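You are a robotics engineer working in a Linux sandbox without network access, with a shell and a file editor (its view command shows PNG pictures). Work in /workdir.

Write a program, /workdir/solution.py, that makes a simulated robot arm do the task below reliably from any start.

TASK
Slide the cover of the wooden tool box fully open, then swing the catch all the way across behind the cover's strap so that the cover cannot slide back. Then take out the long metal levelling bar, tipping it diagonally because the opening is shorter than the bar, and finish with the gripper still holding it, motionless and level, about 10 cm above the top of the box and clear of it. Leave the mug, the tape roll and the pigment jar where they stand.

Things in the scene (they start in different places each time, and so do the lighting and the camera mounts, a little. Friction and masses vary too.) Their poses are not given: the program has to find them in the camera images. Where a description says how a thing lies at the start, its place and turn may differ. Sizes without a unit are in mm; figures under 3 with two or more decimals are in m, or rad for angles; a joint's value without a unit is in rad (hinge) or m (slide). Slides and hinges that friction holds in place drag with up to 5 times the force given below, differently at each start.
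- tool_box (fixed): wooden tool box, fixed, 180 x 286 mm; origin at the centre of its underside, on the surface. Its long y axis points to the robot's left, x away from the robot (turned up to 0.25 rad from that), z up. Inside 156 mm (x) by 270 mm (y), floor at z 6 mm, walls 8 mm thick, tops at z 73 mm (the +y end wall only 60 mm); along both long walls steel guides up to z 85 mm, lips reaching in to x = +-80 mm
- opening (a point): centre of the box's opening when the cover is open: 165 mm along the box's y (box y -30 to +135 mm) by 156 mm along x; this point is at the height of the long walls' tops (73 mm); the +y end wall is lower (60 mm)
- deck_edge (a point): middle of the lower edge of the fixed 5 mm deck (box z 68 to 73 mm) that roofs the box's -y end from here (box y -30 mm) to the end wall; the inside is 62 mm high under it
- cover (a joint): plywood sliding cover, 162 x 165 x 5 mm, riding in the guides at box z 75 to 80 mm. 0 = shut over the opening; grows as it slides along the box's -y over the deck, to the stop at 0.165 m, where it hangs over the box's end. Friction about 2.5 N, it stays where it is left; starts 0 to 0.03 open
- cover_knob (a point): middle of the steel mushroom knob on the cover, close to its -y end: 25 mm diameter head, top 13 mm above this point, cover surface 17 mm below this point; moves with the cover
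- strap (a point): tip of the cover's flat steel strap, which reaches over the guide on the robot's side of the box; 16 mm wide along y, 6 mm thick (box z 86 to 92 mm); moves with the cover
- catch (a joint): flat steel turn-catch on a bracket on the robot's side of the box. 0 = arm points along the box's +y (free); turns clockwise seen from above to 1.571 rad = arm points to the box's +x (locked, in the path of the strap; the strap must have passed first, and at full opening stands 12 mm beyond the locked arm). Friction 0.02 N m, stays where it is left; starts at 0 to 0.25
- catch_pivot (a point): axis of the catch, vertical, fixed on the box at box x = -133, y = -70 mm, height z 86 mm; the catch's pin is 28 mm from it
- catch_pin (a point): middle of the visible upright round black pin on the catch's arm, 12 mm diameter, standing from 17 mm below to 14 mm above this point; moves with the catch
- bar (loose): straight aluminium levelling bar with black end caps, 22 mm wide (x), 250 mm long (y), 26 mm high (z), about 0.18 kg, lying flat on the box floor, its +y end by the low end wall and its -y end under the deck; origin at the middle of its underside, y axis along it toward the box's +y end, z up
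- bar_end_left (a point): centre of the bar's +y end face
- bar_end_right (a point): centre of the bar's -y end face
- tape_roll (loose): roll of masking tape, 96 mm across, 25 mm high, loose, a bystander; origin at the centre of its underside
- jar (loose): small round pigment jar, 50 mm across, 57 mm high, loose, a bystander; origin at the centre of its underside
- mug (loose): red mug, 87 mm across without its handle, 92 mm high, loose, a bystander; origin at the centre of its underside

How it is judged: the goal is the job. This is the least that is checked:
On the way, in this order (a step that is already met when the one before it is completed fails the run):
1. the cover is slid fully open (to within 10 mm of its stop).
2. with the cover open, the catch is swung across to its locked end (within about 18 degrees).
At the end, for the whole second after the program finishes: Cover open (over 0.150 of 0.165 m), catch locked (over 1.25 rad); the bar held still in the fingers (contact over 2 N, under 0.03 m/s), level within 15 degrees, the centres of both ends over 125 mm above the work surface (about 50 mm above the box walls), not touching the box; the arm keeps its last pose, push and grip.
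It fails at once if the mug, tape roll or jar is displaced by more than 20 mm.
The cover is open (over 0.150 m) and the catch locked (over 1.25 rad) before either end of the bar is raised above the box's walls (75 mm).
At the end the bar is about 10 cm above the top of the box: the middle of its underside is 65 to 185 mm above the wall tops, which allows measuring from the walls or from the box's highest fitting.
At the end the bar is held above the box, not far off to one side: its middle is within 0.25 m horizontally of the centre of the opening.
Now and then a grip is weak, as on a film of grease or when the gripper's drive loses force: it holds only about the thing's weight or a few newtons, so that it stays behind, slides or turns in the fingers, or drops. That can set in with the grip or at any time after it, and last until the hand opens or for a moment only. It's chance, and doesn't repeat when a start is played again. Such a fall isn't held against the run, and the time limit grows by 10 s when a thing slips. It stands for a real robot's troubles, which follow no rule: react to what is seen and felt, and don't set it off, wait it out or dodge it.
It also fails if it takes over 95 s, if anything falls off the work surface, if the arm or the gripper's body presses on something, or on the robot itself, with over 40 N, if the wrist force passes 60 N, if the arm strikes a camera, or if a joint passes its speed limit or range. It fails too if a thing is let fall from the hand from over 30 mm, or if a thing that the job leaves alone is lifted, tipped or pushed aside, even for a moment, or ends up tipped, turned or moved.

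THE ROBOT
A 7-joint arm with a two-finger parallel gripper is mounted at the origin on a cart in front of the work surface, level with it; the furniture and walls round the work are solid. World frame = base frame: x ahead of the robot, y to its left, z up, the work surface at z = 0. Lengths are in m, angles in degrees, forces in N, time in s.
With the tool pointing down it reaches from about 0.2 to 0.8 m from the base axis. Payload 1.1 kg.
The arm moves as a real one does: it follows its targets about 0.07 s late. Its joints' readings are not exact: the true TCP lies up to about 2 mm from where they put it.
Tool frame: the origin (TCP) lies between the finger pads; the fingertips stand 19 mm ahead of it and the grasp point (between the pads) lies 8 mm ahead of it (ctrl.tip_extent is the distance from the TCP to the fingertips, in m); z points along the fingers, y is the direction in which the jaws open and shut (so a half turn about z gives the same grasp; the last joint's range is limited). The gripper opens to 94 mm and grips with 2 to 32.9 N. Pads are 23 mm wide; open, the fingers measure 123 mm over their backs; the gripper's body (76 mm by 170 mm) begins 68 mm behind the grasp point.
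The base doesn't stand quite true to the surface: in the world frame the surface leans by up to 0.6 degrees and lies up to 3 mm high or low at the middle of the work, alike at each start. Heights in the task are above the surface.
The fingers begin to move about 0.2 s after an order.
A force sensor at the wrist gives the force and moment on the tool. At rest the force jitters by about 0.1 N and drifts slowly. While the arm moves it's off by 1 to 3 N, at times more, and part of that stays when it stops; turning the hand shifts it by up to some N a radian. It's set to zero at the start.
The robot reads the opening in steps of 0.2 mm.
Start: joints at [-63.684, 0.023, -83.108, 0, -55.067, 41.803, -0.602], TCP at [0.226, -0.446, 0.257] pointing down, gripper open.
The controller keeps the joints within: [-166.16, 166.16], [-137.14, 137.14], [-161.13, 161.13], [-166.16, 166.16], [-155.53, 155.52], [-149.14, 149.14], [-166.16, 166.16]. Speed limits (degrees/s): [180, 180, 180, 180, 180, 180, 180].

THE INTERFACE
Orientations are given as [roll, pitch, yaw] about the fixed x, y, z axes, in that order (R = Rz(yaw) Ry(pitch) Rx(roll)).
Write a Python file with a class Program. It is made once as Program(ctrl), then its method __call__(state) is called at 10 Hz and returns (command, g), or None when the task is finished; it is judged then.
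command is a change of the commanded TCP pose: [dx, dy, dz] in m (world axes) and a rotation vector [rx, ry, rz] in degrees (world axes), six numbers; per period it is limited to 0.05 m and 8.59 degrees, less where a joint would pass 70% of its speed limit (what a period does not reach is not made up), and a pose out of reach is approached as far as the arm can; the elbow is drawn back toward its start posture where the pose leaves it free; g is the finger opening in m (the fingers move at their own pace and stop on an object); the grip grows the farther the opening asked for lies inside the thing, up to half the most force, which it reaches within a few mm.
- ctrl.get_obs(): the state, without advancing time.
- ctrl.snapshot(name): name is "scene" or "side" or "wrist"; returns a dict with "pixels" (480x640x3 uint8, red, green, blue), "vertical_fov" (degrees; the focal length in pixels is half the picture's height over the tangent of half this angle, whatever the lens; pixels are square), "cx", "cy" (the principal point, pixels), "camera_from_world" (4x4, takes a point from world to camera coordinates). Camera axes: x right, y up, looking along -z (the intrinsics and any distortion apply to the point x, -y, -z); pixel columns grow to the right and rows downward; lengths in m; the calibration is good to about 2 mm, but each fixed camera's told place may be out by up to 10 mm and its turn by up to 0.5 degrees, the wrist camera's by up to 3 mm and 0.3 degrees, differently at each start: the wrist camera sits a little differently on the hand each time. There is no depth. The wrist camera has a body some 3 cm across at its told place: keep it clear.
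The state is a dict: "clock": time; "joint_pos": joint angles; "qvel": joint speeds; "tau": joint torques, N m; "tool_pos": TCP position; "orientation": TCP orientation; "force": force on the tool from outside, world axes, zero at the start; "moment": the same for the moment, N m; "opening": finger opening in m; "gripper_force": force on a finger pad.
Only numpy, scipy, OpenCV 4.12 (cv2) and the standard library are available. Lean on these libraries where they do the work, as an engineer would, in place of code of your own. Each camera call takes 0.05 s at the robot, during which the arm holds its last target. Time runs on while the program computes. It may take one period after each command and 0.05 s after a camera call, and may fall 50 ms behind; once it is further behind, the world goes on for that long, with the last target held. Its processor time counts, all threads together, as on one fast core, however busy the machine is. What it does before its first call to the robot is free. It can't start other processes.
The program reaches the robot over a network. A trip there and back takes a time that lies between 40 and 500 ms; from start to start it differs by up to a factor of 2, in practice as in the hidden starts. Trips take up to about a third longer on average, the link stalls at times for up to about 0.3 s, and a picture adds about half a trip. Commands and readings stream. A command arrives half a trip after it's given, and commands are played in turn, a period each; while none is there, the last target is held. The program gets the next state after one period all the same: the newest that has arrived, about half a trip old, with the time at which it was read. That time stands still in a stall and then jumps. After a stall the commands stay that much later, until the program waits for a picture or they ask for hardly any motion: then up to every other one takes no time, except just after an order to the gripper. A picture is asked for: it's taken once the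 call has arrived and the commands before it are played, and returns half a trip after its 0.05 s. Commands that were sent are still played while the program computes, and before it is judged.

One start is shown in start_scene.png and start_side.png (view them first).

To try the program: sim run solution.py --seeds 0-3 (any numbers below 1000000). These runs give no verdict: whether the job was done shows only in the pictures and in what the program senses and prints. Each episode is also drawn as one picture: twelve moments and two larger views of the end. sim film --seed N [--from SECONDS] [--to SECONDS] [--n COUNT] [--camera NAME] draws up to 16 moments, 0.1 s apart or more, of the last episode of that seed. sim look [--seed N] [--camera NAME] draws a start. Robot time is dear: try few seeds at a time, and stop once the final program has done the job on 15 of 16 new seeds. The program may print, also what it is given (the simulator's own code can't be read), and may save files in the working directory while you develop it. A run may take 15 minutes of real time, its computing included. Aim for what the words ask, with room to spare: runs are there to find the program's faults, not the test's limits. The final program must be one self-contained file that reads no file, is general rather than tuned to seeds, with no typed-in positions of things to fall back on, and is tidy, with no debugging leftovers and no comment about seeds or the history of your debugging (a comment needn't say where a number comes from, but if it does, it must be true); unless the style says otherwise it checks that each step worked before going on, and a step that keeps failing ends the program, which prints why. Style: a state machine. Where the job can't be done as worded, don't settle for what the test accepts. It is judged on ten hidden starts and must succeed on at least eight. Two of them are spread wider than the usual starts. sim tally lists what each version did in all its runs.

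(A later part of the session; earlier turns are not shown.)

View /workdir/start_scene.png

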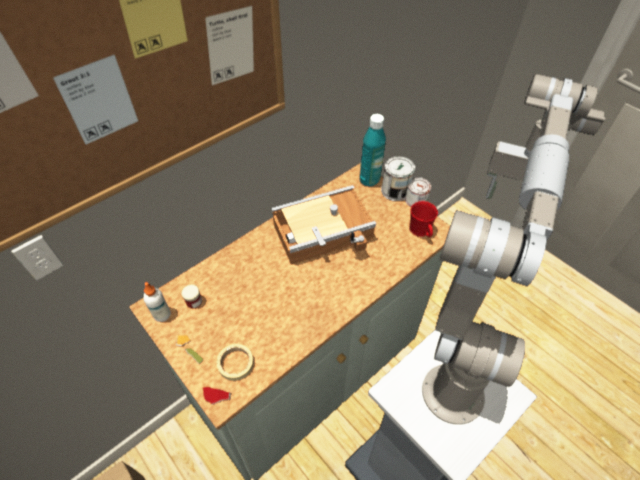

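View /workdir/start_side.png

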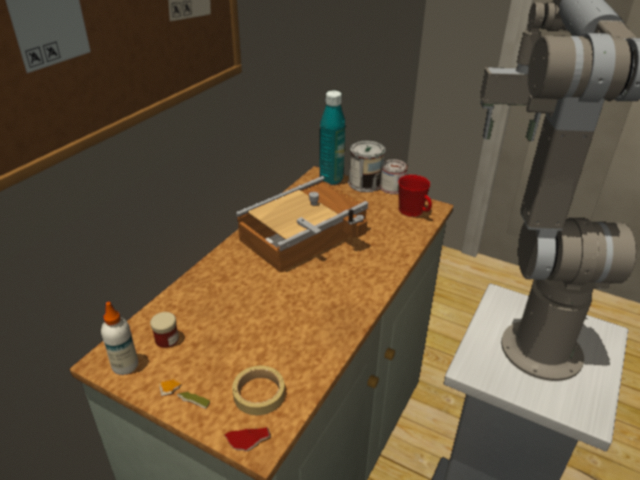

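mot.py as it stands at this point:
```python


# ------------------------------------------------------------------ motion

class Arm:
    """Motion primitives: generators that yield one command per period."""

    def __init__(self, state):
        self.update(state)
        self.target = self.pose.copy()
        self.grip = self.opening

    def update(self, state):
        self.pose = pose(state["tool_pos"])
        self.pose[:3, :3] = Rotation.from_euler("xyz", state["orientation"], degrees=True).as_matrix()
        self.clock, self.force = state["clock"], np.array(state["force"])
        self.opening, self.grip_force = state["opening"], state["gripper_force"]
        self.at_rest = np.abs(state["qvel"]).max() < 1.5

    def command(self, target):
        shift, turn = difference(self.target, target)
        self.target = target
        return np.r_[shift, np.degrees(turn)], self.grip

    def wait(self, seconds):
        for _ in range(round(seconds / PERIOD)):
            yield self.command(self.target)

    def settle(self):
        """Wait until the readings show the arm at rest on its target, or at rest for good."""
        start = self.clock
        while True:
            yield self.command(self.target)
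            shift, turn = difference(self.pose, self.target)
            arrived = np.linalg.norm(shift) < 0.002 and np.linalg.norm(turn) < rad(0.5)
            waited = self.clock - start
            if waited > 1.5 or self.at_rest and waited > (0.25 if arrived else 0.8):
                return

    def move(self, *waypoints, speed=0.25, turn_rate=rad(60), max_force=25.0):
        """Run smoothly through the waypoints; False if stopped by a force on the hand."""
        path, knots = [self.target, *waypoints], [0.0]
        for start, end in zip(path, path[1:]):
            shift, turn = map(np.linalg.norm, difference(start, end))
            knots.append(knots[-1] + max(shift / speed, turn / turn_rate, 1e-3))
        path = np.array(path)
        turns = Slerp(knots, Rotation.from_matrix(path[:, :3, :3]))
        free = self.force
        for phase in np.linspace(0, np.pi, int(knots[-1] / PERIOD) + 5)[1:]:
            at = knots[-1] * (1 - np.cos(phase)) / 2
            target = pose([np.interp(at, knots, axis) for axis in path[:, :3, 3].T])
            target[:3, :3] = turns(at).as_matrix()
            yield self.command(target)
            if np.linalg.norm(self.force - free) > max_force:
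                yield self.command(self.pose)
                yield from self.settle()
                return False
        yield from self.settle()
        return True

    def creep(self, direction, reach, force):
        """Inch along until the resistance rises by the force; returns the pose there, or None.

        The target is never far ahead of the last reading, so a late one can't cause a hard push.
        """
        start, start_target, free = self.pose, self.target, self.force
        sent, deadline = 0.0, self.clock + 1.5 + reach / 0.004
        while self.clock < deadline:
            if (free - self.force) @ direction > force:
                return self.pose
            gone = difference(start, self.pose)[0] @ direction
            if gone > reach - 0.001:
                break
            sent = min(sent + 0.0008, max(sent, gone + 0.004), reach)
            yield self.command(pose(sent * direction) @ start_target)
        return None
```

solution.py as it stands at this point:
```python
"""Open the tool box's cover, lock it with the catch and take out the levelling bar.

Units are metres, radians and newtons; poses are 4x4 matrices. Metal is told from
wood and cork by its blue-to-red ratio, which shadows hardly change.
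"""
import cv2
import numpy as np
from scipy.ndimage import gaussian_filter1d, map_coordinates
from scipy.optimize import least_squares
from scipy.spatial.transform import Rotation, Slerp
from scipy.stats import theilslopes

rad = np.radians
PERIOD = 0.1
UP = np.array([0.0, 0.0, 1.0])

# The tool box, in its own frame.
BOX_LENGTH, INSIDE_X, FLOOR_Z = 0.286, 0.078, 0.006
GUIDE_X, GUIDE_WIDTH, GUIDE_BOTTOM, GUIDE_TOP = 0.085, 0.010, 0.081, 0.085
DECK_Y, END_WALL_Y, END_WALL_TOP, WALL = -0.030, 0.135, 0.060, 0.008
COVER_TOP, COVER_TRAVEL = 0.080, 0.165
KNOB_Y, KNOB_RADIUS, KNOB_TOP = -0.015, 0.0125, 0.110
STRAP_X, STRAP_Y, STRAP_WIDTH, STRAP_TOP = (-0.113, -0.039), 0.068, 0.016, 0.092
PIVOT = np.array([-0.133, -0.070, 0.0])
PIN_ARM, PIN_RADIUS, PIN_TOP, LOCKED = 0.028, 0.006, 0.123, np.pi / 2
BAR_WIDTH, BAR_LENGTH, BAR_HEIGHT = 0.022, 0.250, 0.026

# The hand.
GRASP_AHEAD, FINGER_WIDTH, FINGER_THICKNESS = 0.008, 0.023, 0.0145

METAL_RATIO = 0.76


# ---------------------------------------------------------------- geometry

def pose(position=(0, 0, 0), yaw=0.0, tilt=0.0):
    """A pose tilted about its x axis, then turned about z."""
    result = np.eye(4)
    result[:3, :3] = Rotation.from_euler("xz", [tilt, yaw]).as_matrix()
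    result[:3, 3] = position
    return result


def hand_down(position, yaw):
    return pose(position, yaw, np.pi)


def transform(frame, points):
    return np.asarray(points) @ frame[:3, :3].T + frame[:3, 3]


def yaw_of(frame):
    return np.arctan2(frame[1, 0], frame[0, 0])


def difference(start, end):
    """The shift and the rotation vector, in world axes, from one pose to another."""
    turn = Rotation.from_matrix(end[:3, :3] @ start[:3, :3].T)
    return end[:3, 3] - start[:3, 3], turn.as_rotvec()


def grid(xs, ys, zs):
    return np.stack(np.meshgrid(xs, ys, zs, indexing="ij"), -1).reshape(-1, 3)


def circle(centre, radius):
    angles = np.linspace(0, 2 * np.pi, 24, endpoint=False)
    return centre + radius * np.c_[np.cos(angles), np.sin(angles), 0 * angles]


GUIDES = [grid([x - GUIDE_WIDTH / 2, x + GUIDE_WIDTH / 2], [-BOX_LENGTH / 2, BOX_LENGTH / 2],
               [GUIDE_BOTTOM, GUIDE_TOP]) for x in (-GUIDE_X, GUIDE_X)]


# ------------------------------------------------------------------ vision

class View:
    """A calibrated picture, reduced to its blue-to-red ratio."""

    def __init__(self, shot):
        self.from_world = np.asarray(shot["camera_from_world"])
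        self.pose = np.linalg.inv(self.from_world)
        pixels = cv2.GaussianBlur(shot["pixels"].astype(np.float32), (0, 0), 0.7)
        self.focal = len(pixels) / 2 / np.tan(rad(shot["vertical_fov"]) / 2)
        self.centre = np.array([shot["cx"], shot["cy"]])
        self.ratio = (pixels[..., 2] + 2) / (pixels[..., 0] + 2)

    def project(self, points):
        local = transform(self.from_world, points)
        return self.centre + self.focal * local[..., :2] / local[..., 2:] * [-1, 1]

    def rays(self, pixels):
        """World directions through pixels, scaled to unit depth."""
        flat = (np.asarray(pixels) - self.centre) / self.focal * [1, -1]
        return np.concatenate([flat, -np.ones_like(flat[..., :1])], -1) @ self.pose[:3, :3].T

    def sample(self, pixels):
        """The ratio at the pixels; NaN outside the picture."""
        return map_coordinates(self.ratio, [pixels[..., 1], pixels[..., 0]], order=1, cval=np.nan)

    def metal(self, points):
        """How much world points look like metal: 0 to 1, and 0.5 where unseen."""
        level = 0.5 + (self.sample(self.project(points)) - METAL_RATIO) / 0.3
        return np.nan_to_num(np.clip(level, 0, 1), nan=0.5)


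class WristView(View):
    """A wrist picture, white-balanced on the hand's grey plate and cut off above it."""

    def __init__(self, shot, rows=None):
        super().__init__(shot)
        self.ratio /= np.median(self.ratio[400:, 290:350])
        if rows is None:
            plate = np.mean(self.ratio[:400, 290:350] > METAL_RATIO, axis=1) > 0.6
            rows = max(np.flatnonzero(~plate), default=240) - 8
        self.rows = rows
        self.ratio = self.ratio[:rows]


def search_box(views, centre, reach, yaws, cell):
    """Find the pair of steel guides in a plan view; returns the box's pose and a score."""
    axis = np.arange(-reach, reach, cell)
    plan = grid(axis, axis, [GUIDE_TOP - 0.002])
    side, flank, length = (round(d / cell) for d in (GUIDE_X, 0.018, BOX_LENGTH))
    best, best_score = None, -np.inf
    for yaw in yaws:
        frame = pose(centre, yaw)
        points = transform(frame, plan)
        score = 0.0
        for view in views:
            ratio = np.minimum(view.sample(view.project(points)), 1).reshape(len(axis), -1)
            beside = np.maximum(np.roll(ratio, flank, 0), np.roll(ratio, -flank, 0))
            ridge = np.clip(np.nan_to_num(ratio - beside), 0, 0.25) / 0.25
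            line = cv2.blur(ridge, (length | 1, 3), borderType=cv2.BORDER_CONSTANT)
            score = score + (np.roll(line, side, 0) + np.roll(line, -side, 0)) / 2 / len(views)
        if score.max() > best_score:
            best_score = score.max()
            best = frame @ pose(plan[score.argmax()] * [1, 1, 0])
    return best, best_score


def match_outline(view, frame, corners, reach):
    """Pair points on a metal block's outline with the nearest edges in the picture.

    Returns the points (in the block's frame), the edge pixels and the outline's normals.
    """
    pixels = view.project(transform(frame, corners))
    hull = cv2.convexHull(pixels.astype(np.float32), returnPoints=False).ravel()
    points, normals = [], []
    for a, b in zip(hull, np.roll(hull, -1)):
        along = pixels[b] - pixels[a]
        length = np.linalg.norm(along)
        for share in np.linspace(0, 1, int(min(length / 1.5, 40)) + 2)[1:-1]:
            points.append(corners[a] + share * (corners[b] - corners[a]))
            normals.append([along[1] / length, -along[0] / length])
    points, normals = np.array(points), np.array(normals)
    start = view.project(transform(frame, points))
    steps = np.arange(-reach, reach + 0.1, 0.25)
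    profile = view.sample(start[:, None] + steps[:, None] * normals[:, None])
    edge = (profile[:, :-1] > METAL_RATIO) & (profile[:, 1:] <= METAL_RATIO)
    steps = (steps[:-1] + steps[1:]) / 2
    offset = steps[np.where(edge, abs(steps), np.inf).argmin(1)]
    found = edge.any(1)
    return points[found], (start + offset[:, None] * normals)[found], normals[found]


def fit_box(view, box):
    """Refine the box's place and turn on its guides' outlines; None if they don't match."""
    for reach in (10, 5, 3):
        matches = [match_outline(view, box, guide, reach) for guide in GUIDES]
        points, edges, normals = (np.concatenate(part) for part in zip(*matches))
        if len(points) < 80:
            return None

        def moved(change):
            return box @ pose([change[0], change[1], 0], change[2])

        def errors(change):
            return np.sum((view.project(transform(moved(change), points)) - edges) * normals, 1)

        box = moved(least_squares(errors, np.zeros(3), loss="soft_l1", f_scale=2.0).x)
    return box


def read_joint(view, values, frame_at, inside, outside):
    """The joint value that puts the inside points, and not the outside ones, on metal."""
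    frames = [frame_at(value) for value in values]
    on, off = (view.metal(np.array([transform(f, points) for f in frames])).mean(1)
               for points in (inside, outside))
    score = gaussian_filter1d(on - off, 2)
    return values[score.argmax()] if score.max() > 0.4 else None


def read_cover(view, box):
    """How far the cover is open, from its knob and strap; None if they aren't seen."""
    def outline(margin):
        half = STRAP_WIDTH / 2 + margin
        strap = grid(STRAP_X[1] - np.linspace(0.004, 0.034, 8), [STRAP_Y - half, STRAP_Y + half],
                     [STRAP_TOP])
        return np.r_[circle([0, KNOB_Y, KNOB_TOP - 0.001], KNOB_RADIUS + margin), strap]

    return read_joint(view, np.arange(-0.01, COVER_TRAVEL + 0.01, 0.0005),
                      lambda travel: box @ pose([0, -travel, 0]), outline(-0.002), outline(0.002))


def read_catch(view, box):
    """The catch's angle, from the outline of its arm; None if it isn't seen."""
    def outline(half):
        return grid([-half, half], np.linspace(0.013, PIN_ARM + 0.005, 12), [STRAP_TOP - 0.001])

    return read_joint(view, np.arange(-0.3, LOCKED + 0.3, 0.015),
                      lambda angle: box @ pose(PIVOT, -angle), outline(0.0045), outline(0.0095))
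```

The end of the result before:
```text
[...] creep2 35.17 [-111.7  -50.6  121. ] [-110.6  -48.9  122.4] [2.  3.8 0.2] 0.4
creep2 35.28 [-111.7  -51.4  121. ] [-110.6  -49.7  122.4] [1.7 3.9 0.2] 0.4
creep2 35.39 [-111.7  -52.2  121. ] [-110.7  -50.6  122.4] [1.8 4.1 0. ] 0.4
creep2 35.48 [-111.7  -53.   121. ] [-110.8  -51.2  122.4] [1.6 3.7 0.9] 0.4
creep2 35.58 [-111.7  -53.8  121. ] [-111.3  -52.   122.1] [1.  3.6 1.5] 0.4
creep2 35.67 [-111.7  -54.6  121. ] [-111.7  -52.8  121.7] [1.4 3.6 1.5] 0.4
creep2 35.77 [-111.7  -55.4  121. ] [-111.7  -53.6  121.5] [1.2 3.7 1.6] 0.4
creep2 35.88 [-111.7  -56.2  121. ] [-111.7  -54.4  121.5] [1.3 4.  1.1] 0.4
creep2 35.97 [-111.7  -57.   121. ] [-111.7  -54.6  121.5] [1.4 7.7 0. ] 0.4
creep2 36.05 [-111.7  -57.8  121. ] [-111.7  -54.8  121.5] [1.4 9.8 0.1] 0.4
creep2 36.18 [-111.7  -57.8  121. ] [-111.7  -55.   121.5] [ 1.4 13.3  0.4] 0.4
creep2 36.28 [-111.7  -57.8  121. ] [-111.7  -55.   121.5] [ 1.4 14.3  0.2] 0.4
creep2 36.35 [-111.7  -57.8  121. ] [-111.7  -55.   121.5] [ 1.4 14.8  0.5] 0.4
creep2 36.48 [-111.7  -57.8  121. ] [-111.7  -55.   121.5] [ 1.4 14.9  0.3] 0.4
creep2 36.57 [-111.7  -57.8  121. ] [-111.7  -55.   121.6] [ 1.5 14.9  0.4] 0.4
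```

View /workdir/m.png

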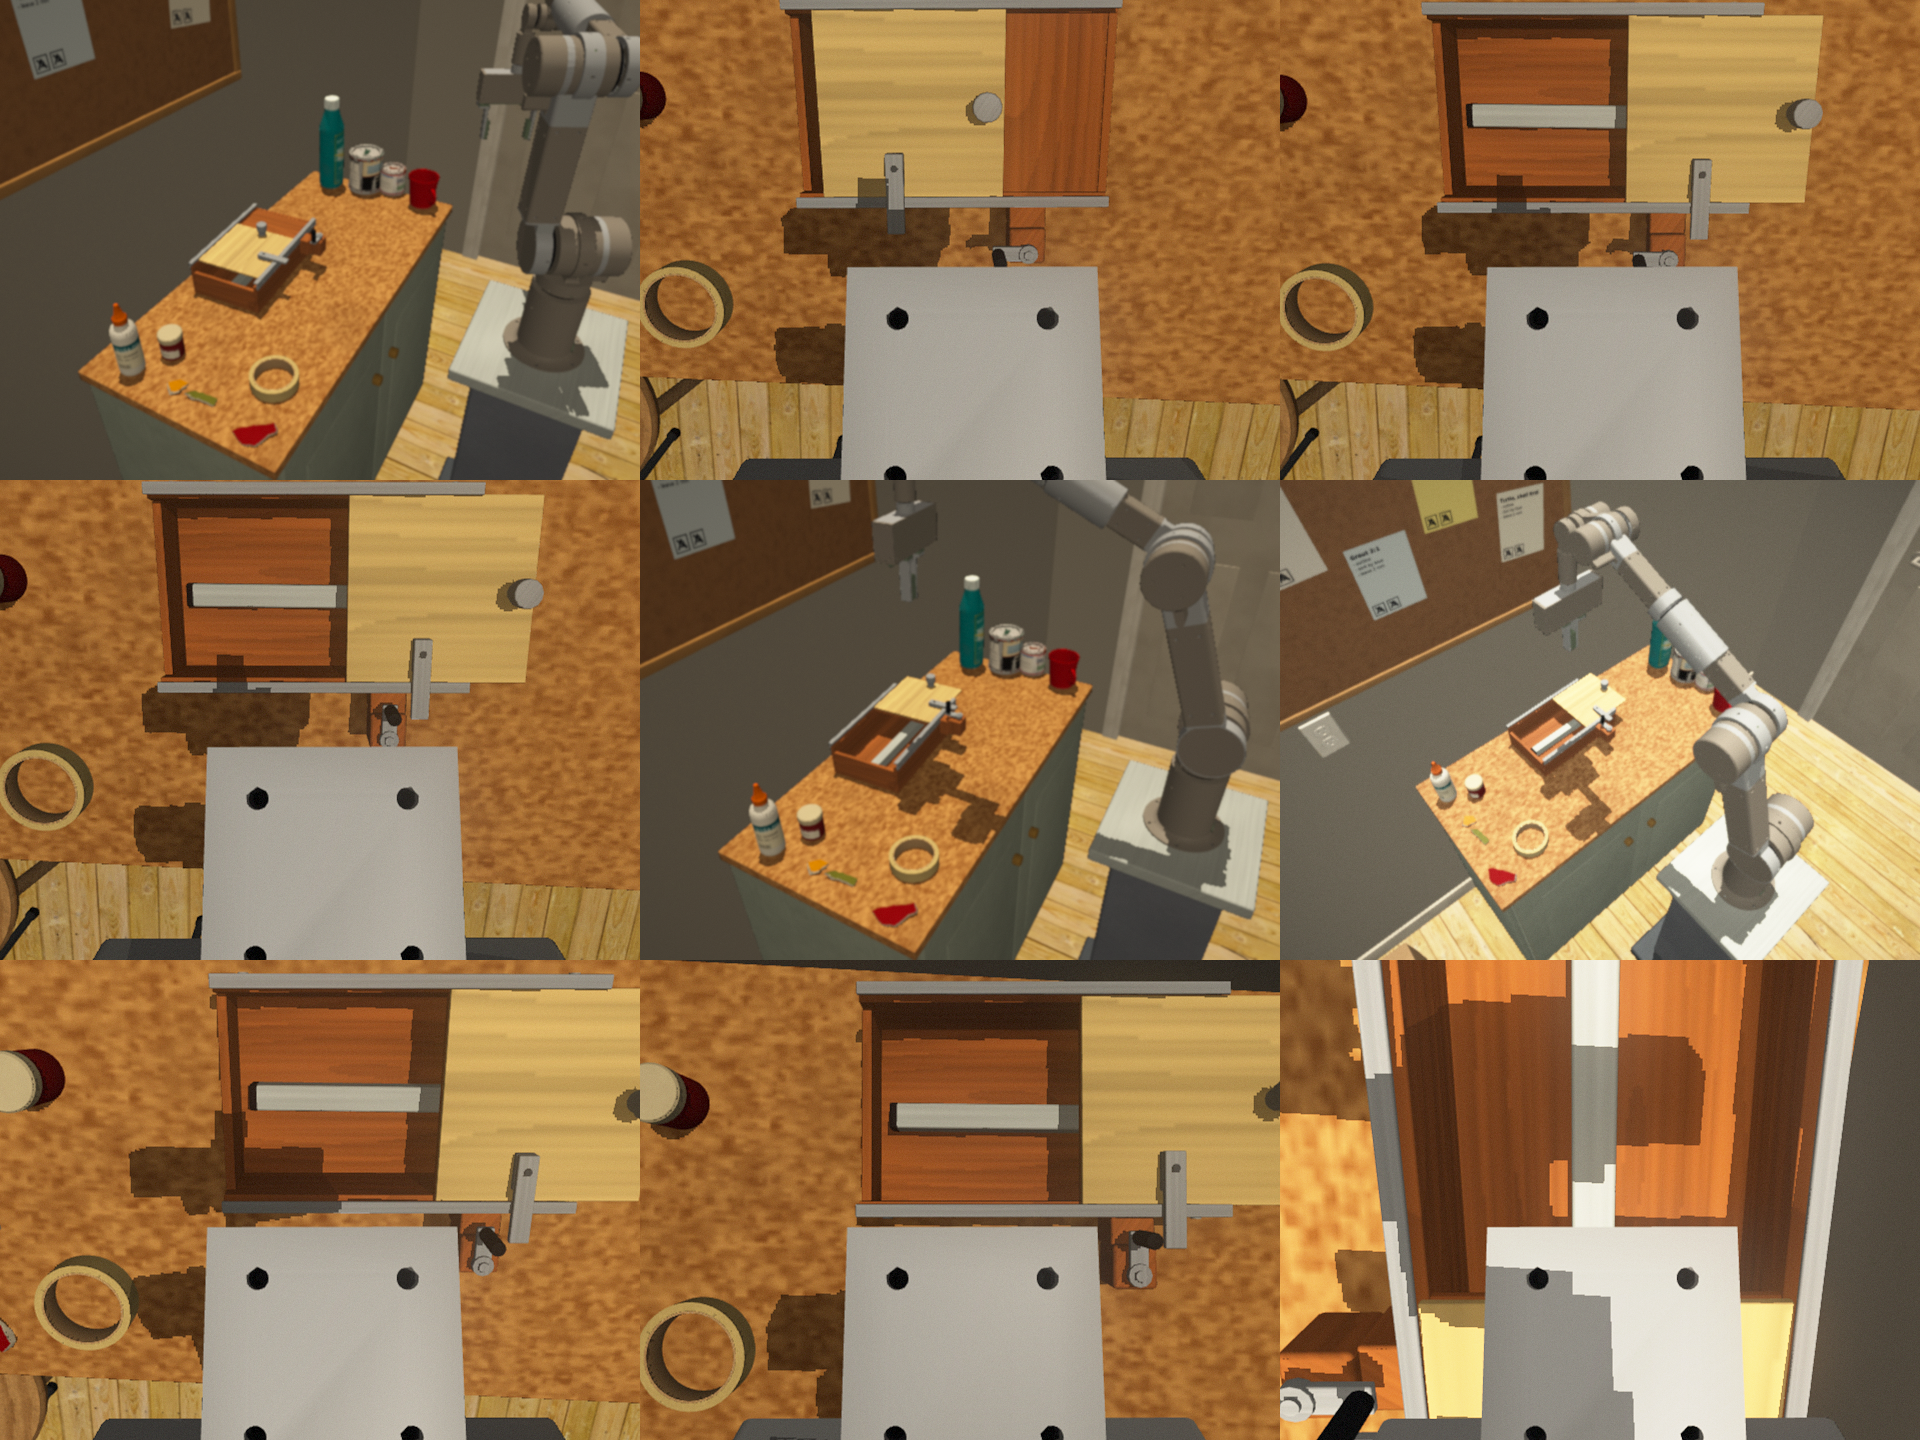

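```bash
cd /workdir; python3 - <<'E'
v=open('vis.py').read().replace('len(points) < 80','len(points) < 60')
v+='''

def bar_blob_ends(view):
    """The pixels at the two ends of the bar's visible part, or None."""
    scale = view.focal / (view.pose[2, 3] - END_WALL_TOP)
    mask = (view.ratio > METAL_RATIO).astype(np.uint8)
    size = round(0.6 * BAR_WIDTH * scale) | 1
    mask = cv2.morphologyEx(mask, cv2.MORPH_CLOSE, np.ones((3, 3), np.uint8))
    mask = cv2.morphologyEx(mask, cv2.MORPH_OPEN,
                            cv2.getStructuringElement(cv2.MORPH_ELLIPSE, (size, size)))
    ends, longest = None, 0.11 * scale
    for contour in cv2.findContours(mask, cv2.RETR_EXTERNAL, cv2.CHAIN_APPROX_NONE)[0]:
        pixels = contour[:, 0].astype(np.float32)
        along, middle = cv2.fitLine(pixels, cv2.DIST_L2, 0, 0.01, 0.01).reshape(2, 2)
        span = (pixels - middle) @ along
        length = np.ptp(span)
        backdrop = np.mean(pixels[:, 1] == 0) > 0.15
        if (length > longest and not backdrop
                and 0.015 < cv2.contourArea(contour) / length / scale < 0.040):
            ends, longest = middle + np.outer([span.min(), span.max()], along), length
    return ends


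def locate_bar(sightings):
    """The pose of the bar's centre in the box's frame, from two (view, box pose) pairs."""
    eyes, rays = [], []
    for view, box in sightings:
        pixels = bar_blob_ends(view)
        if pixels is None:
            return None
        eyes.append(transform(np.linalg.inv(box), view.pose[:3, 3]))
        rays.append(view.rays(pixels) @ box[:3, :3])
    if (rays[0][1] - rays[0][0]) @ (rays[1][1] - rays[1][0]) < 0:
        rays[1] = rays[1][::-1]
    ends = []
    for first, second in zip(*rays):
        depth = np.linalg.lstsq(np.c_[first, -second], eyes[1] - eyes[0], rcond=None)[0]
        pair = eyes + depth[:, None] * [first, second]
        if np.linalg.norm(pair[0] - pair[1]) > 0.012:
            return None
        ends.append(pair.mean(0))
    right, left = sorted(ends, key=lambda end: end[1])
    length = np.linalg.norm(left - right)
    along = (left - right) / length
    if length > BAR_LENGTH + 0.03 or abs(along[2]) > 0.7:
        return None
    bar = pose(left, np.arctan2(-along[0], along[1]), np.arcsin(along[2]))
    # The outline ends at a corner of the end face, which the camera sees beyond the face's centre.
    sight = (left - eyes[0]) @ bar[:3, :3]
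    bar = bar @ pose([0, -BAR_LENGTH / 2 - BAR_HEIGHT / 2 * abs(sight[1] / sight[2]), 0])
    if left[1] < END_WALL_Y + WALL and abs(left[0]) < INSIDE_X and max(left[2], right[2]) < 0.045:
        return pose([bar[0, 3], bar[1, 3], FLOOR_Z + BAR_HEIGHT / 2], yaw_of(bar))
    return bar


def read_bar_in_hand(view, mount, width):
    """The gripped bar's depth along the fingers and its tilt, from its width row by row.

    None if no bar runs out from between the fingers.
    """
    to_tool = mount @ view.from_world
    column = round(view.project(transform(np.linalg.inv(to_tool), [-0.05, 0, 0]))[0])
    points = []
    for row in range(2, view.rows, 4):
        gaps = np.flatnonzero(view.ratio[row] <= METAL_RATIO)
        index = np.searchsorted(gaps, column)
        if 0 < index < len(gaps) and 30 < gaps[index] - gaps[index - 1] < 250:
            edges = [[gaps[index - 1] + 0.5, row], [gaps[index] - 0.5, row]]
            rays = view.rays(edges) @ to_tool[:3, :3].T
            points.append(mount[:3, 3] + rays.mean(0) * width / np.ptp(rays[:, 1]))
    if len(points) < 25:
        return None
    x, _, z = np.transpose(points)
    slope, depth = theilslopes(z, x, method="joint")[:2]
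    return np.array([depth, np.arctan(slope)])
'''
m=open('mot.py').read()
m=m[:m.index('    def move(')]+'''    def move(self, *waypoints, speed, turn_rate=rad(30), max_force=15.0, abort=None):
        """Run smoothly through the waypoints; False if a force or the abort test stops it."""
        path, knots = [self.target, *waypoints], [0.0]
        for start, end in zip(path, path[1:]):
            shift, turn = map(np.linalg.norm, difference(start, end))
            knots.append(knots[-1] + max(shift / speed, turn / turn_rate, 1e-3))
        path = np.array(path)
        turns = Slerp(knots, Rotation.from_matrix(path[:, :3, :3]))
        free = self.force
        for phase in np.linspace(0, np.pi, int(knots[-1] / PERIOD) + 5)[1:]:
            at = knots[-1] * (1 - np.cos(phase)) / 2
            target = pose([np.interp(at, knots, axis) for axis in path[:, :3, 3].T])
            target[:3, :3] = turns(at).as_matrix()
            yield self.command(target)
            if np.linalg.norm(self.force - free) > max_force:
                yield self.command(self.pose)
            elif not (abort and abort()):
                continue
            yield from self.settle()
            return False
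        yield from self.settle()
        return True

    def travel(self, *waypoints):
        """Move through free space, making up for any motion that the controller left out."""
        for _ in range(2):
            if not (yield from self.move(*waypoints, speed=0.27, turn_rate=rad(55), max_force=30)):
                raise Failure("the hand ran into something")
            shift, turn = map(np.linalg.norm, difference(self.pose, self.target))
            if shift < 0.005 and turn < rad(1):
                return
            yield from self.settle()
            self.target, waypoints = self.pose, waypoints[-1:]

    def creep(self, direction, reach, force, speed=0.010):
        """Inch along until the resistance rises by the force; returns the pose there, or None.

        The target is never far ahead of the last reading, so a late one can't cause a hard push.
        """
        start, start_target, free = self.pose, self.target, self.force
        sent, advanced = 0.0, self.clock
        while self.clock < advanced + 1.0:
            if (free - self.force) @ direction > force:
                return self.pose
            gone = difference(start, self.pose)[0] @ direction
            if sent < min(gone + 0.006, reach):
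                sent, advanced = sent + speed * PERIOD, self.clock
            yield self.command(pose(sent * direction) @ start_target)
        return None

    def back_off(self, *shifts):
        """Leave a contact by way of shifts from where the hand really is."""
        yield from self.move(*[pose(shift) @ self.pose for shift in shifts], speed=0.09,
                             max_force=40)

    def set_grip(self, opening):
        """Order the fingers and wait until they have stopped."""
        self.grip = opening
        start = changed = self.clock
        last = self.opening
        while (self.clock < start + 0.9 or self.clock < changed + 0.25) and self.clock < start + 3:
            yield self.command(self.target)
            if abs(self.opening - last) > 0.0005:
                last, changed = self.opening, self.clock
'''
m=m.replace('''    def wait(self, seconds):
        for _ in range(round(seconds / PERIOD)):
            yield self.command(self.target)

''','').replace('''class Arm:''','''class Failure(Exception):
    """The job can't go on; the message says why."""


class Arm:''')
p='''

# ----------------------------------------------------------- state machine

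def bar_on_low_end(y, z, tilt):
    """The bar's centre in the box's frame, given the lower edge of its -y end."""
    return pose([0, y, z], 0, tilt) @ pose([0, BAR_LENGTH / 2, BAR_HEIGHT / 2])


def bar_on_way_out(y):
    """The bar between the deck's edge and the low end wall, with its low end at y."""
    ys, zs, tilts = WAY_OUT.T
    return bar_on_low_end(y, np.interp(y, ys, zs), np.interp(y, ys, tilts))


class Program:
    """Each state is a generator that yields commands and returns the next state."""

    def __init__(self, ctrl):
        self.ctrl = ctrl
        self.arm = None
        self.mount = None         # the wrist camera in the tool's frame
        self.clear_rows = None    # rows of the wrist picture that the hand doesn't hide
        self.box = None           # the box in the world
        self.height_felt = False
        self.cover = self.catch = None
        self.sighting = None      # the last survey picture, with the box's pose in it
        self.bar = None           # where the bar was found, in the box's frame
        self.hand_on_bar = None   # the tool in the bar's frame
        self.jaw_gap = None
        self.seat = None          # the bar's depth and tilt in the fingers when gripped
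        self.trail = []           # the hand's poses since it gripped the bar
        self.setbacks = Counter()
        self.machine = self.run()

    def __call__(self, state):
        self.arm = self.arm or Arm(state)
        self.arm.update(state)
        return next(self.machine, None)

    def run(self):
        state = self.find_box
        try:
            while state is not None:
                state = yield from state()
            print("Done: the cover is open, the catch locked and the bar held level above the box.")
        except Failure as failure:
            print(f"Stopped in {state.__name__}: {failure}.")

    # ---- helpers

    def retry(self, state, reason):
        """Go to a state after a setback, unless that setback keeps coming back."""
        self.setbacks[reason] += 1
        if self.setbacks[reason] > MAX_RETRIES:
            raise Failure(f"{reason}, {self.setbacks[reason]} times")
        print(f"{self.arm.clock:.1f} s: {reason}; next: {state.__name__}")
        return state

    def fingertips_at(self, x, y, z):
        """The hand pointing down with its jaws along x and its camera on the +y side."""
        return hand_down([x, y, z + self.ctrl.tip_extent], -np.pi / 2)

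    def look(self, eye, aim_x):
        """A wrist picture from a point over the box, its clear part centred on box x = aim_x."""
        lean = np.arctan2(eye[0] - aim_x, eye[2] - COVER_TOP) - CLEAR_VIEW_LEAN
        hand = pose(eye)
        hand[:3, :3] = Rotation.from_euler("xzy", [np.pi, np.pi, lean]).as_matrix()
        yield from self.arm.travel(self.box @ hand @ pose(-self.mount[:3, 3]))
        view = WristView(self.ctrl.snapshot("wrist"))
        self.clear_rows = view.rows
        return view

    def sight_box(self, view):
        """Update the box's pose from a picture; False if its guides aren't seen."""
        box = fit_box(view, self.box)
        if box is not None:
            self.box, self.sighting = box, (view, box)
        return box is not None

    def hand_for(self, bar):
        return self.box @ bar @ self.hand_on_bar

    def hand_empty(self):
        return self.arm.opening < BAR_WIDTH - 0.008

    def carry(self, *bars, speed):
        """Move the gripped bar through poses given in the box's frame."""
        hands = [self.hand_for(bar) for bar in bars]
        arrived = yield from self.arm.move(*hands, speed=speed, turn_rate=rad(15), max_force=10,
                                           abort=self.hand_empty)
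        if arrived:
            self.trail += hands
        return arrived

    def read_seat(self):
        view = WristView(self.ctrl.snapshot("wrist"), self.clear_rows)
        return None if self.hand_empty() else read_bar_in_hand(view, self.mount, self.arm.opening)

    def grip_trouble(self):
        """What is wrong with the grip, or None. A shift of the bar is taken into hand_on_bar."""
        seat = self.read_seat()
        if seat is None:
            return "the bar slipped out of its place in the fingers"
        sink, turn = seat - self.seat
        shifted = abs(sink) > MAX_SINK or abs(turn) > MAX_TURN
        if shifted:
            self.hand_on_bar = pose(tilt=-turn) @ pose(sink * UP) @ self.hand_on_bar
            self.seat = seat
        if self.arm.grip_force < MIN_GRIP_FORCE:
            return "the grip is weak"
        if shifted:
            return "the bar slid in the fingers" if abs(sink) > MAX_SINK else TURNED
        return None

    # ---- states

    def find_box(self):
        """Find the box roughly, with a fixed camera."""
        self.arm.grip = 0.0
        yield self.arm.command(self.arm.target)
        if self.mount is None:
            self.mount = np.linalg.inv(self.arm.pose) @ View(self.ctrl.snapshot("wrist")).pose
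        view = View(self.ctrl.snapshot(("side", "scene")[self.setbacks.total() % 2]))
        self.box = search_box(view, WORKSPACE_CENTRE, WORKSPACE_REACH,
                              np.arange(-0.8, 0.81, 0.05), 0.005)
        if self.box is None:
            return self.retry(self.find_box, "the fixed camera doesn't show the box")
        return self.survey_box

    def survey_box(self):
        """Measure the box and its cover from above."""
        view = yield from self.look([0.01, 0.0, 0.55], 0.0)
        box = search_box(view, self.box[:3, 3], 0.2,
                         yaw_of(self.box) + np.arange(-0.1, 0.11, 0.02), 0.002)
        if box is not None:
            self.box = box
            if self.sight_box(view):
                self.cover = read_cover(view, self.box)
        if self.cover is None:
            return self.retry(self.find_box, "the wrist camera doesn't show the box and its knob")
        return self.open_cover

    def open_cover(self):
        """Push the knob to the cover's stop with the shut fingers."""
        def behind_knob(travel, height):
            y = KNOB_Y - travel + KNOB_RADIUS + FINGER_WIDTH / 2
            return self.box @ self.fingertips_at(0, y, COVER_TOP + height)

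        start, along = self.cover - 0.018, self.box[:3, 1]
        yield from self.arm.travel(behind_knob(start, 0.09), behind_knob(start, 0.045))
        if (yield from self.arm.move(behind_knob(start, 0.009), speed=0.06)):
            if not self.height_felt:
                yield from self.feel_height()
                yield from self.arm.move(behind_knob(start, 0.009), speed=0.06, max_force=40)
            if (yield from self.arm.move(behind_knob(COVER_TRAVEL, 0.009), speed=0.055,
                                         max_force=30)):
                yield from self.arm.creep(-along, 0.025, 5.0)
        yield from self.arm.back_off(0.012 * along, 0.014 * along + 0.04 * UP)
        return self.check_cover

    def feel_height(self):
        """Touch the cover for the box's true height: the hand's body will pass close over it."""
        touch = yield from self.arm.creep(-UP, 0.02, 3.0, speed=0.008)
        if touch is None:
            raise Failure("the cover isn't felt where it is seen")
        self.box[2, 3] = touch[2, 3] - self.ctrl.tip_extent - COVER_TOP
        self.height_felt = True

    def check_cover(self):
        view = yield from self.look([-0.05, -0.03, 0.48], -0.07)
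        if not self.sight_box(view):
            return self.retry(self.check_cover, "the box isn't seen")
        self.cover, self.catch = read_cover(view, self.box), read_catch(view, self.box)
        if self.cover is None or self.catch is None:
            return self.retry(self.check_cover, "the knob or the catch isn't seen")
        if self.cover < COVER_TRAVEL - 0.005:
            return self.retry(self.open_cover, "the cover isn't fully open")
        return self.lock_catch

    def lock_catch(self):
        """Push the pin round to its stop with the back of a finger."""
        def behind_pin(angle, gap=0.0, height=-0.020):
            return self.box @ pose(PIVOT, -angle) @ self.fingertips_at(
                -PIN_RADIUS - FINGER_THICKNESS - gap, PIN_ARM, PIN_TOP + height)

        arc = np.linspace(self.catch, max(self.catch, LOCKED - 0.08), 12)
        yield from self.arm.travel(behind_pin(arc[0], 0.012, 0.05), behind_pin(arc[0], 0.012, 0.015))
        if ((yield from self.arm.move(behind_pin(arc[0], 0.012), speed=0.05))
                and (yield from self.arm.move(*map(behind_pin, arc), speed=0.03, turn_rate=rad(35)))):
            yield from self.arm.creep(-self.box[:3, 1], 0.018, 5.0, speed=0.008)
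        away = 0.010 * self.arm.pose[:3, 1]
        yield from self.arm.back_off(away, away + 0.04 * UP)
        return self.check_catch

    def check_catch(self):
        """See that the catch holds the open cover; this is also the first view of the bar."""
        view = yield from self.look([-0.08, 0.03, 0.54], -0.03)
        if not self.sight_box(view):
            return self.retry(self.check_catch, "the box isn't seen")
        self.cover, self.catch = read_cover(view, self.box), read_catch(view, self.box)
        if self.cover is None or self.catch is None:
            return self.retry(self.check_catch, "the knob or the catch isn't seen")
        if self.cover < COVER_TRAVEL - 0.012:
            self.arm.grip = 0.0
            return self.retry(self.open_cover, "the cover isn't fully open")
        if self.catch < LOCKED - 0.15:
            self.arm.grip = 0.0
            return self.retry(self.lock_catch, "the catch isn't locked")
        return self.find_bar

    def find_bar(self):
        """Triangulate the bar, which after a slip may lean on the box or lie on top of it."""
        first = self.sighting
        view = yield from self.look([0.06, 0.03, 0.52], 0.0)
        self.bar = locate_bar([first, self.sighting]) if self.sight_box(view) else None
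        if self.bar is None:
            return self.retry(self.check_catch, "the bar isn't seen")
        return self.grasp_bar

    def grasp_bar(self):
        """Grip the bar just above its centre of mass, keeping clear of the deck and the walls."""
        x, y, z = self.bar[:3, 3]
        inside = z < COVER_TOP and y < END_WALL_Y and abs(x) < INSIDE_X
        room = INSIDE_X - abs(x) - FINGER_THICKNESS - 0.003 if inside else np.inf
        self.jaw_gap = min(0.054, 2 * room)
        if self.jaw_gap < BAR_WIDTH + 0.004:
            raise Failure("the bar lies too close to a wall for a finger")
        offset = max(0.0, DECK_Y + FINGER_WIDTH / 2 + 0.013 - y) if inside else 0.0
        self.hand_on_bar = hand_down([0, offset, GRASP_ABOVE_CENTRE + GRASP_AHEAD], -np.pi / 2)
        grasp = self.hand_for(self.bar)
        hover = max(0.035, COVER_TOP + 0.025 - z)
        self.arm.grip = self.jaw_gap
        yield from self.arm.travel(grasp @ pose(-(hover + 0.05) * UP), grasp @ pose(-hover * UP))
        if not (yield from self.arm.move(grasp, speed=0.04, max_force=8)):
            return self.retry(self.let_go, "the way down to the bar is blocked")
        yield from self.arm.set_grip(0.0)
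        self.seat, self.trail = self.read_seat(), [grasp]
        if self.seat is None or self.arm.opening > BAR_HEIGHT + 0.003:
            return self.retry(self.let_go, "the fingers didn't close squarely on the bar")
        if self.arm.grip_force < MIN_GRIP_FORCE:
            return self.retry(self.let_go, "the grip is weak")
        return self.tip_bar

    def tip_bar(self):
        """Raise the free end over the low wall, or the whole bar if the deck isn't in its way."""
        _, y, z = transform(self.bar, [0, -BAR_LENGTH / 2, -BAR_HEIGHT / 2])
        if y < WAY_OUT[-1, 0] and z < END_WALL_TOP / 2:
            tipped = pose([self.bar[0, 3], 0, 0]) @ bar_on_way_out(max(y, WAY_OUT[0, 0]))
            following = self.draw_bar
        else:
            tipped, following = pose(0.025 * UP) @ self.bar, self.lift_bar
        arrived = yield from self.carry(tipped, speed=0.035)
        return self.after_carry(arrived, following)

    def draw_bar(self):
        """Draw the tipped bar along until its low end is out from under the deck."""
        y = transform(self.bar, [0, -BAR_LENGTH / 2, -BAR_HEIGHT / 2])[1]
        ys = np.linspace(max(y, WAY_OUT[0, 0]), WAY_OUT[-1, 0], 4)[1:]
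        arrived = yield from self.carry(*map(bar_on_way_out, ys), speed=0.06)
        return self.after_carry(arrived, self.lift_bar)

    def after_carry(self, arrived, following):
        trouble = self.grip_trouble() or (None if arrived else "the bar caught on the box")
        return self.retry(self.put_back, trouble) if trouble else following

    def lift_bar(self):
        """Lift the bar straight out, then level it over the opening."""
        bar = np.linalg.inv(self.box) @ self.arm.target @ np.linalg.inv(self.hand_on_bar)
        lowest = bar[2, 3] - abs(bar[2, 1]) * BAR_LENGTH / 2 - BAR_HEIGHT / 2
        clear = pose(max(0.0, STRAP_TOP + 0.015 - lowest) * UP) @ bar
        if not (yield from self.carry(clear, HELD, speed=0.08)):
            return self.after_carry(False, None)
        return self.check_hold

    def check_hold(self):
        """Finish only on a firm grip with the bar level and no longer shifting."""
        yield from self.arm.settle()
        trouble = self.grip_trouble()
        if trouble is None:
            return None
        if trouble == TURNED and self.hand_on_bar[2, 2] < -np.cos(MAX_HAND_LEAN):
            return self.retry(self.lift_bar, trouble)
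        return self.retry(self.lay_down, trouble)

    def put_back(self):
        """Take the bar back the way it came, to grip it afresh."""
        if not self.hand_empty():
            yield from self.arm.move(*self.trail[::-1], speed=0.05, turn_rate=rad(15), max_force=8,
                                     abort=self.hand_empty)
        return self.let_go

    def lay_down(self):
        """Rest the lifted bar across the cover and the low end wall, to grip it afresh."""
        if not self.hand_empty():
            slope = np.arctan2(END_WALL_TOP - COVER_TOP, END_WALL_Y + WALL - DECK_Y)
            turn = np.arcsin(-self.hand_on_bar[1, 2])
            excess = turn - np.clip(turn, -MAX_HAND_LEAN, MAX_HAND_LEAN)
            gap = 0.010 + abs(np.sin(excess)) * BAR_LENGTH / 2
            height = (COVER_TOP + END_WALL_TOP + BAR_HEIGHT) / 2 + gap
            if (yield from self.carry(pose([0, HELD[1, 3], height], 0, slope + excess), speed=0.07)):
                yield from self.arm.creep(-UP, gap + 0.008, 3.0, speed=0.015)
        return self.let_go

    def let_go(self):
        if not self.hand_empty():
            yield from self.arm.set_grip(self.jaw_gap)
        height = max(0.04, PIN_TOP + 0.03 - self.arm.pose[2, 3])
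        yield from self.arm.back_off(-height * self.arm.pose[:3, 2])
        self.arm.grip = self.jaw_gap
        return self.check_catch
'''
v=v.replace('import cv2\n','from collections import Counter\n\nimport cv2\n').replace('''METAL_RATIO = 0.76
''','''CLEAR_VIEW_LEAN = rad(6)  # from the tool's axis to the middle of the wrist picture's clear part

# Searching and checking.
WORKSPACE_CENTRE, WORKSPACE_REACH = (0.55, 0.0, 0.0), 0.48
METAL_RATIO = 0.76
MIN_GRIP_FORCE, MAX_SINK, MAX_TURN, MAX_HAND_LEAN = 8.0, 0.004, rad(4), rad(25)
MAX_RETRIES = 3
TURNED = "the bar turned in the fingers"

# Handling the bar. The way out lists the y and z of its low end's lower edge, and its tilt.
GRASP_ABOVE_CENTRE = 0.004
WAY_OUT = np.array([[-0.118, 0.011, rad(13.5)], [-0.070, 0.014, rad(19)], [0.0, 0.022, rad(25)]])
''').replace('0.0145\n\n','0.0145\n').replace('''for x in (-GUIDE_X, GUIDE_X)]
''','''for x in (-GUIDE_X, GUIDE_X)]
HELD = pose([0, (DECK_Y + END_WALL_Y) / 2, GUIDE_TOP + 0.10 + BAR_HEIGHT / 2])
''')
open('solution.py','w').write(v+m+p)
E
cat > hook.py <<'E'

import pickle,time as _t
_P=Program
class _C:
    def __init__(s,c): s.c=c;s.tip_extent=c.tip_extent;s.shots=[]
    def snapshot(s,n):
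        x=s.c.snapshot(n);s.shots.append((n,x));return x
class Program(_P):
    def __init__(s,c):
        np.set_printoptions(precision=4,suppress=True,linewidth=200)
        super().__init__(_C(c));s.log=[];s.name='';s.k=0;s.fired=0
        for n in 'find_box survey_box open_cover check_cover lock_catch check_catch find_bar grasp_bar tip_bar draw_bar lift_bar check_hold put_back lay_down let_go'.split(): s.wrap(n)
    def wrap(s,n):
        f=getattr(s,n)
        def g():
            s.name=n;s.k=0;i=len(s.log)
            r=yield from f()
            F=max([np.linalg.norm(l[1]['force']) for l in s.log[i:]],default=0)
            x=''
            if n in('survey_box','check_cover','check_catch'): x=f'{s.box[:3,3]} {yaw_of(s.box):.3f} {np.array([s.cover,s.catch],float)} {s.clear_rows}'
            if n=='find_bar' and s.bar is not None: x=f'{s.bar[:3,3]} yaw {np.degrees(yaw_of(s.bar)):.1f} tilt {np.degrees(np.arcsin(s.bar[2,1])):.1f}'
            print(f'  {s.arm.clock:.1f} {n} F{F:.0f} {x}{s.note}');s.note=''
            return r
        g.__name__=n;setattr(s,n,g)
    note=''
    def read_seat(s):
        r=super().read_seat();s.note+=f' seat {None if r is None else (r*[1e3,57.3]).round(1)} open {s.arm.opening*1e3:.1f} gf {s.arm.grip_force:.1f}';return r
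    def __call__(s,st):
        r=None
        try:
            r=super().__call__(st);s.log.append((s.name,st,s.arm.target));s.k+=1
            if r is not None and FAULT: r=FAULT(s,r)
        finally:
            if r is None:
                fn=f'/workdir/d/r_{s.box[0,3]*1e3:.0f}_{s.box[1,3]*1e3:.0f}.pkl' if s.box is not None else '/workdir/d/r_none.pkl'
                s.ctrl.snapshot('side');s.ctrl.snapshot('scene')
                pickle.dump((s.ctrl.shots,s.log,s.box,s.mount),open(fn,'wb'));print(fn)
        return r
FAULT=None
E
cat solution.py hook.py > t.py; sim run t.py --seeds 2-3
```

```text
seed 2: ran (49.1 s, 0.09 s of it while the program computed)
  peaks (forces smoothed over 0.04 s; joint_speed as a share of its limit): {'wrist_N': 21.16, 'joint_speed': 0.48}
  printed:
      0.0 find_box F0 
      3.6 survey_box F3 [0.5892 0.0183 0.    ] -0.439 [0.0075    nan] 266
      16.6 open_cover F22 
      19.1 check_cover F2 [0.5892 0.0181 0.0021] -0.439 [0.164 0.105] 266
      28.3 lock_catch F13 
      30.1 check_catch F3 [0.5897 0.0184 0.0021] -0.438 [0.1635 1.62  ] 265
      31.6 find_bar F2 [ 0.0026 -0.0004  0.019 ] yaw -3.1 tilt 0.0
      38.2 grasp_bar F4  seat [ 3.3 -0.4] open 22.0 gf 16.4
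      40.1 tip_bar F8  seat [ 3.7 -1.4] open 22.0 gf 16.4
      42.9 draw_bar F3  seat [ 2.7 -2.7] open 22.0 gf 16.4
      46.6 lift_bar F4 
      46.9 check_hold F3  seat [ 2.7 -2.1] open 22.0 gf 16.4
    Done: the cover is open, the catch locked and the bar held level above the box.
    /workdir/d/r_589_19.pkl
seed 3: ran (10.92 s, 0.28 s of it while the program computed)
  peaks (forces smoothed over 0.04 s; joint_speed as a share of its limit): {'wrist_N': 0.61, 'joint_speed': 0.26}
  printed:
      0.0 find_box F0 
    3.6 s: the wrist camera doesn't show the box and its knob; next: find_box
      3.6 survey_box F3 [0.5834 0.0136 0.    ] -0.200 [nan nan] 248
      4.0 find_box F0 
    5.2 s: the wrist camera doesn't show the box and its knob; next: find_box
      5.2 survey_box F1 [0.5864 0.0283 0.    ] -0.200 [nan nan] 248
      5.6 find_box F1 
    6.8 s: the wrist camera doesn't show the box and its knob; next: find_box
      6.8 survey_box F1 [0.5834 0.0136 0.    ] -0.200 [nan nan] 248
      7.3 find_box F1 
    Stopped in survey_box: the wrist camera doesn't show the box and its knob, 4 times.
    /workdir/d/r_586_28.pkl
seed 2 drawn, picture: /workdir/pics/film_6_2.png
seed 3 drawn, picture: /workdir/pics/film_6_3.png
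2 run
```

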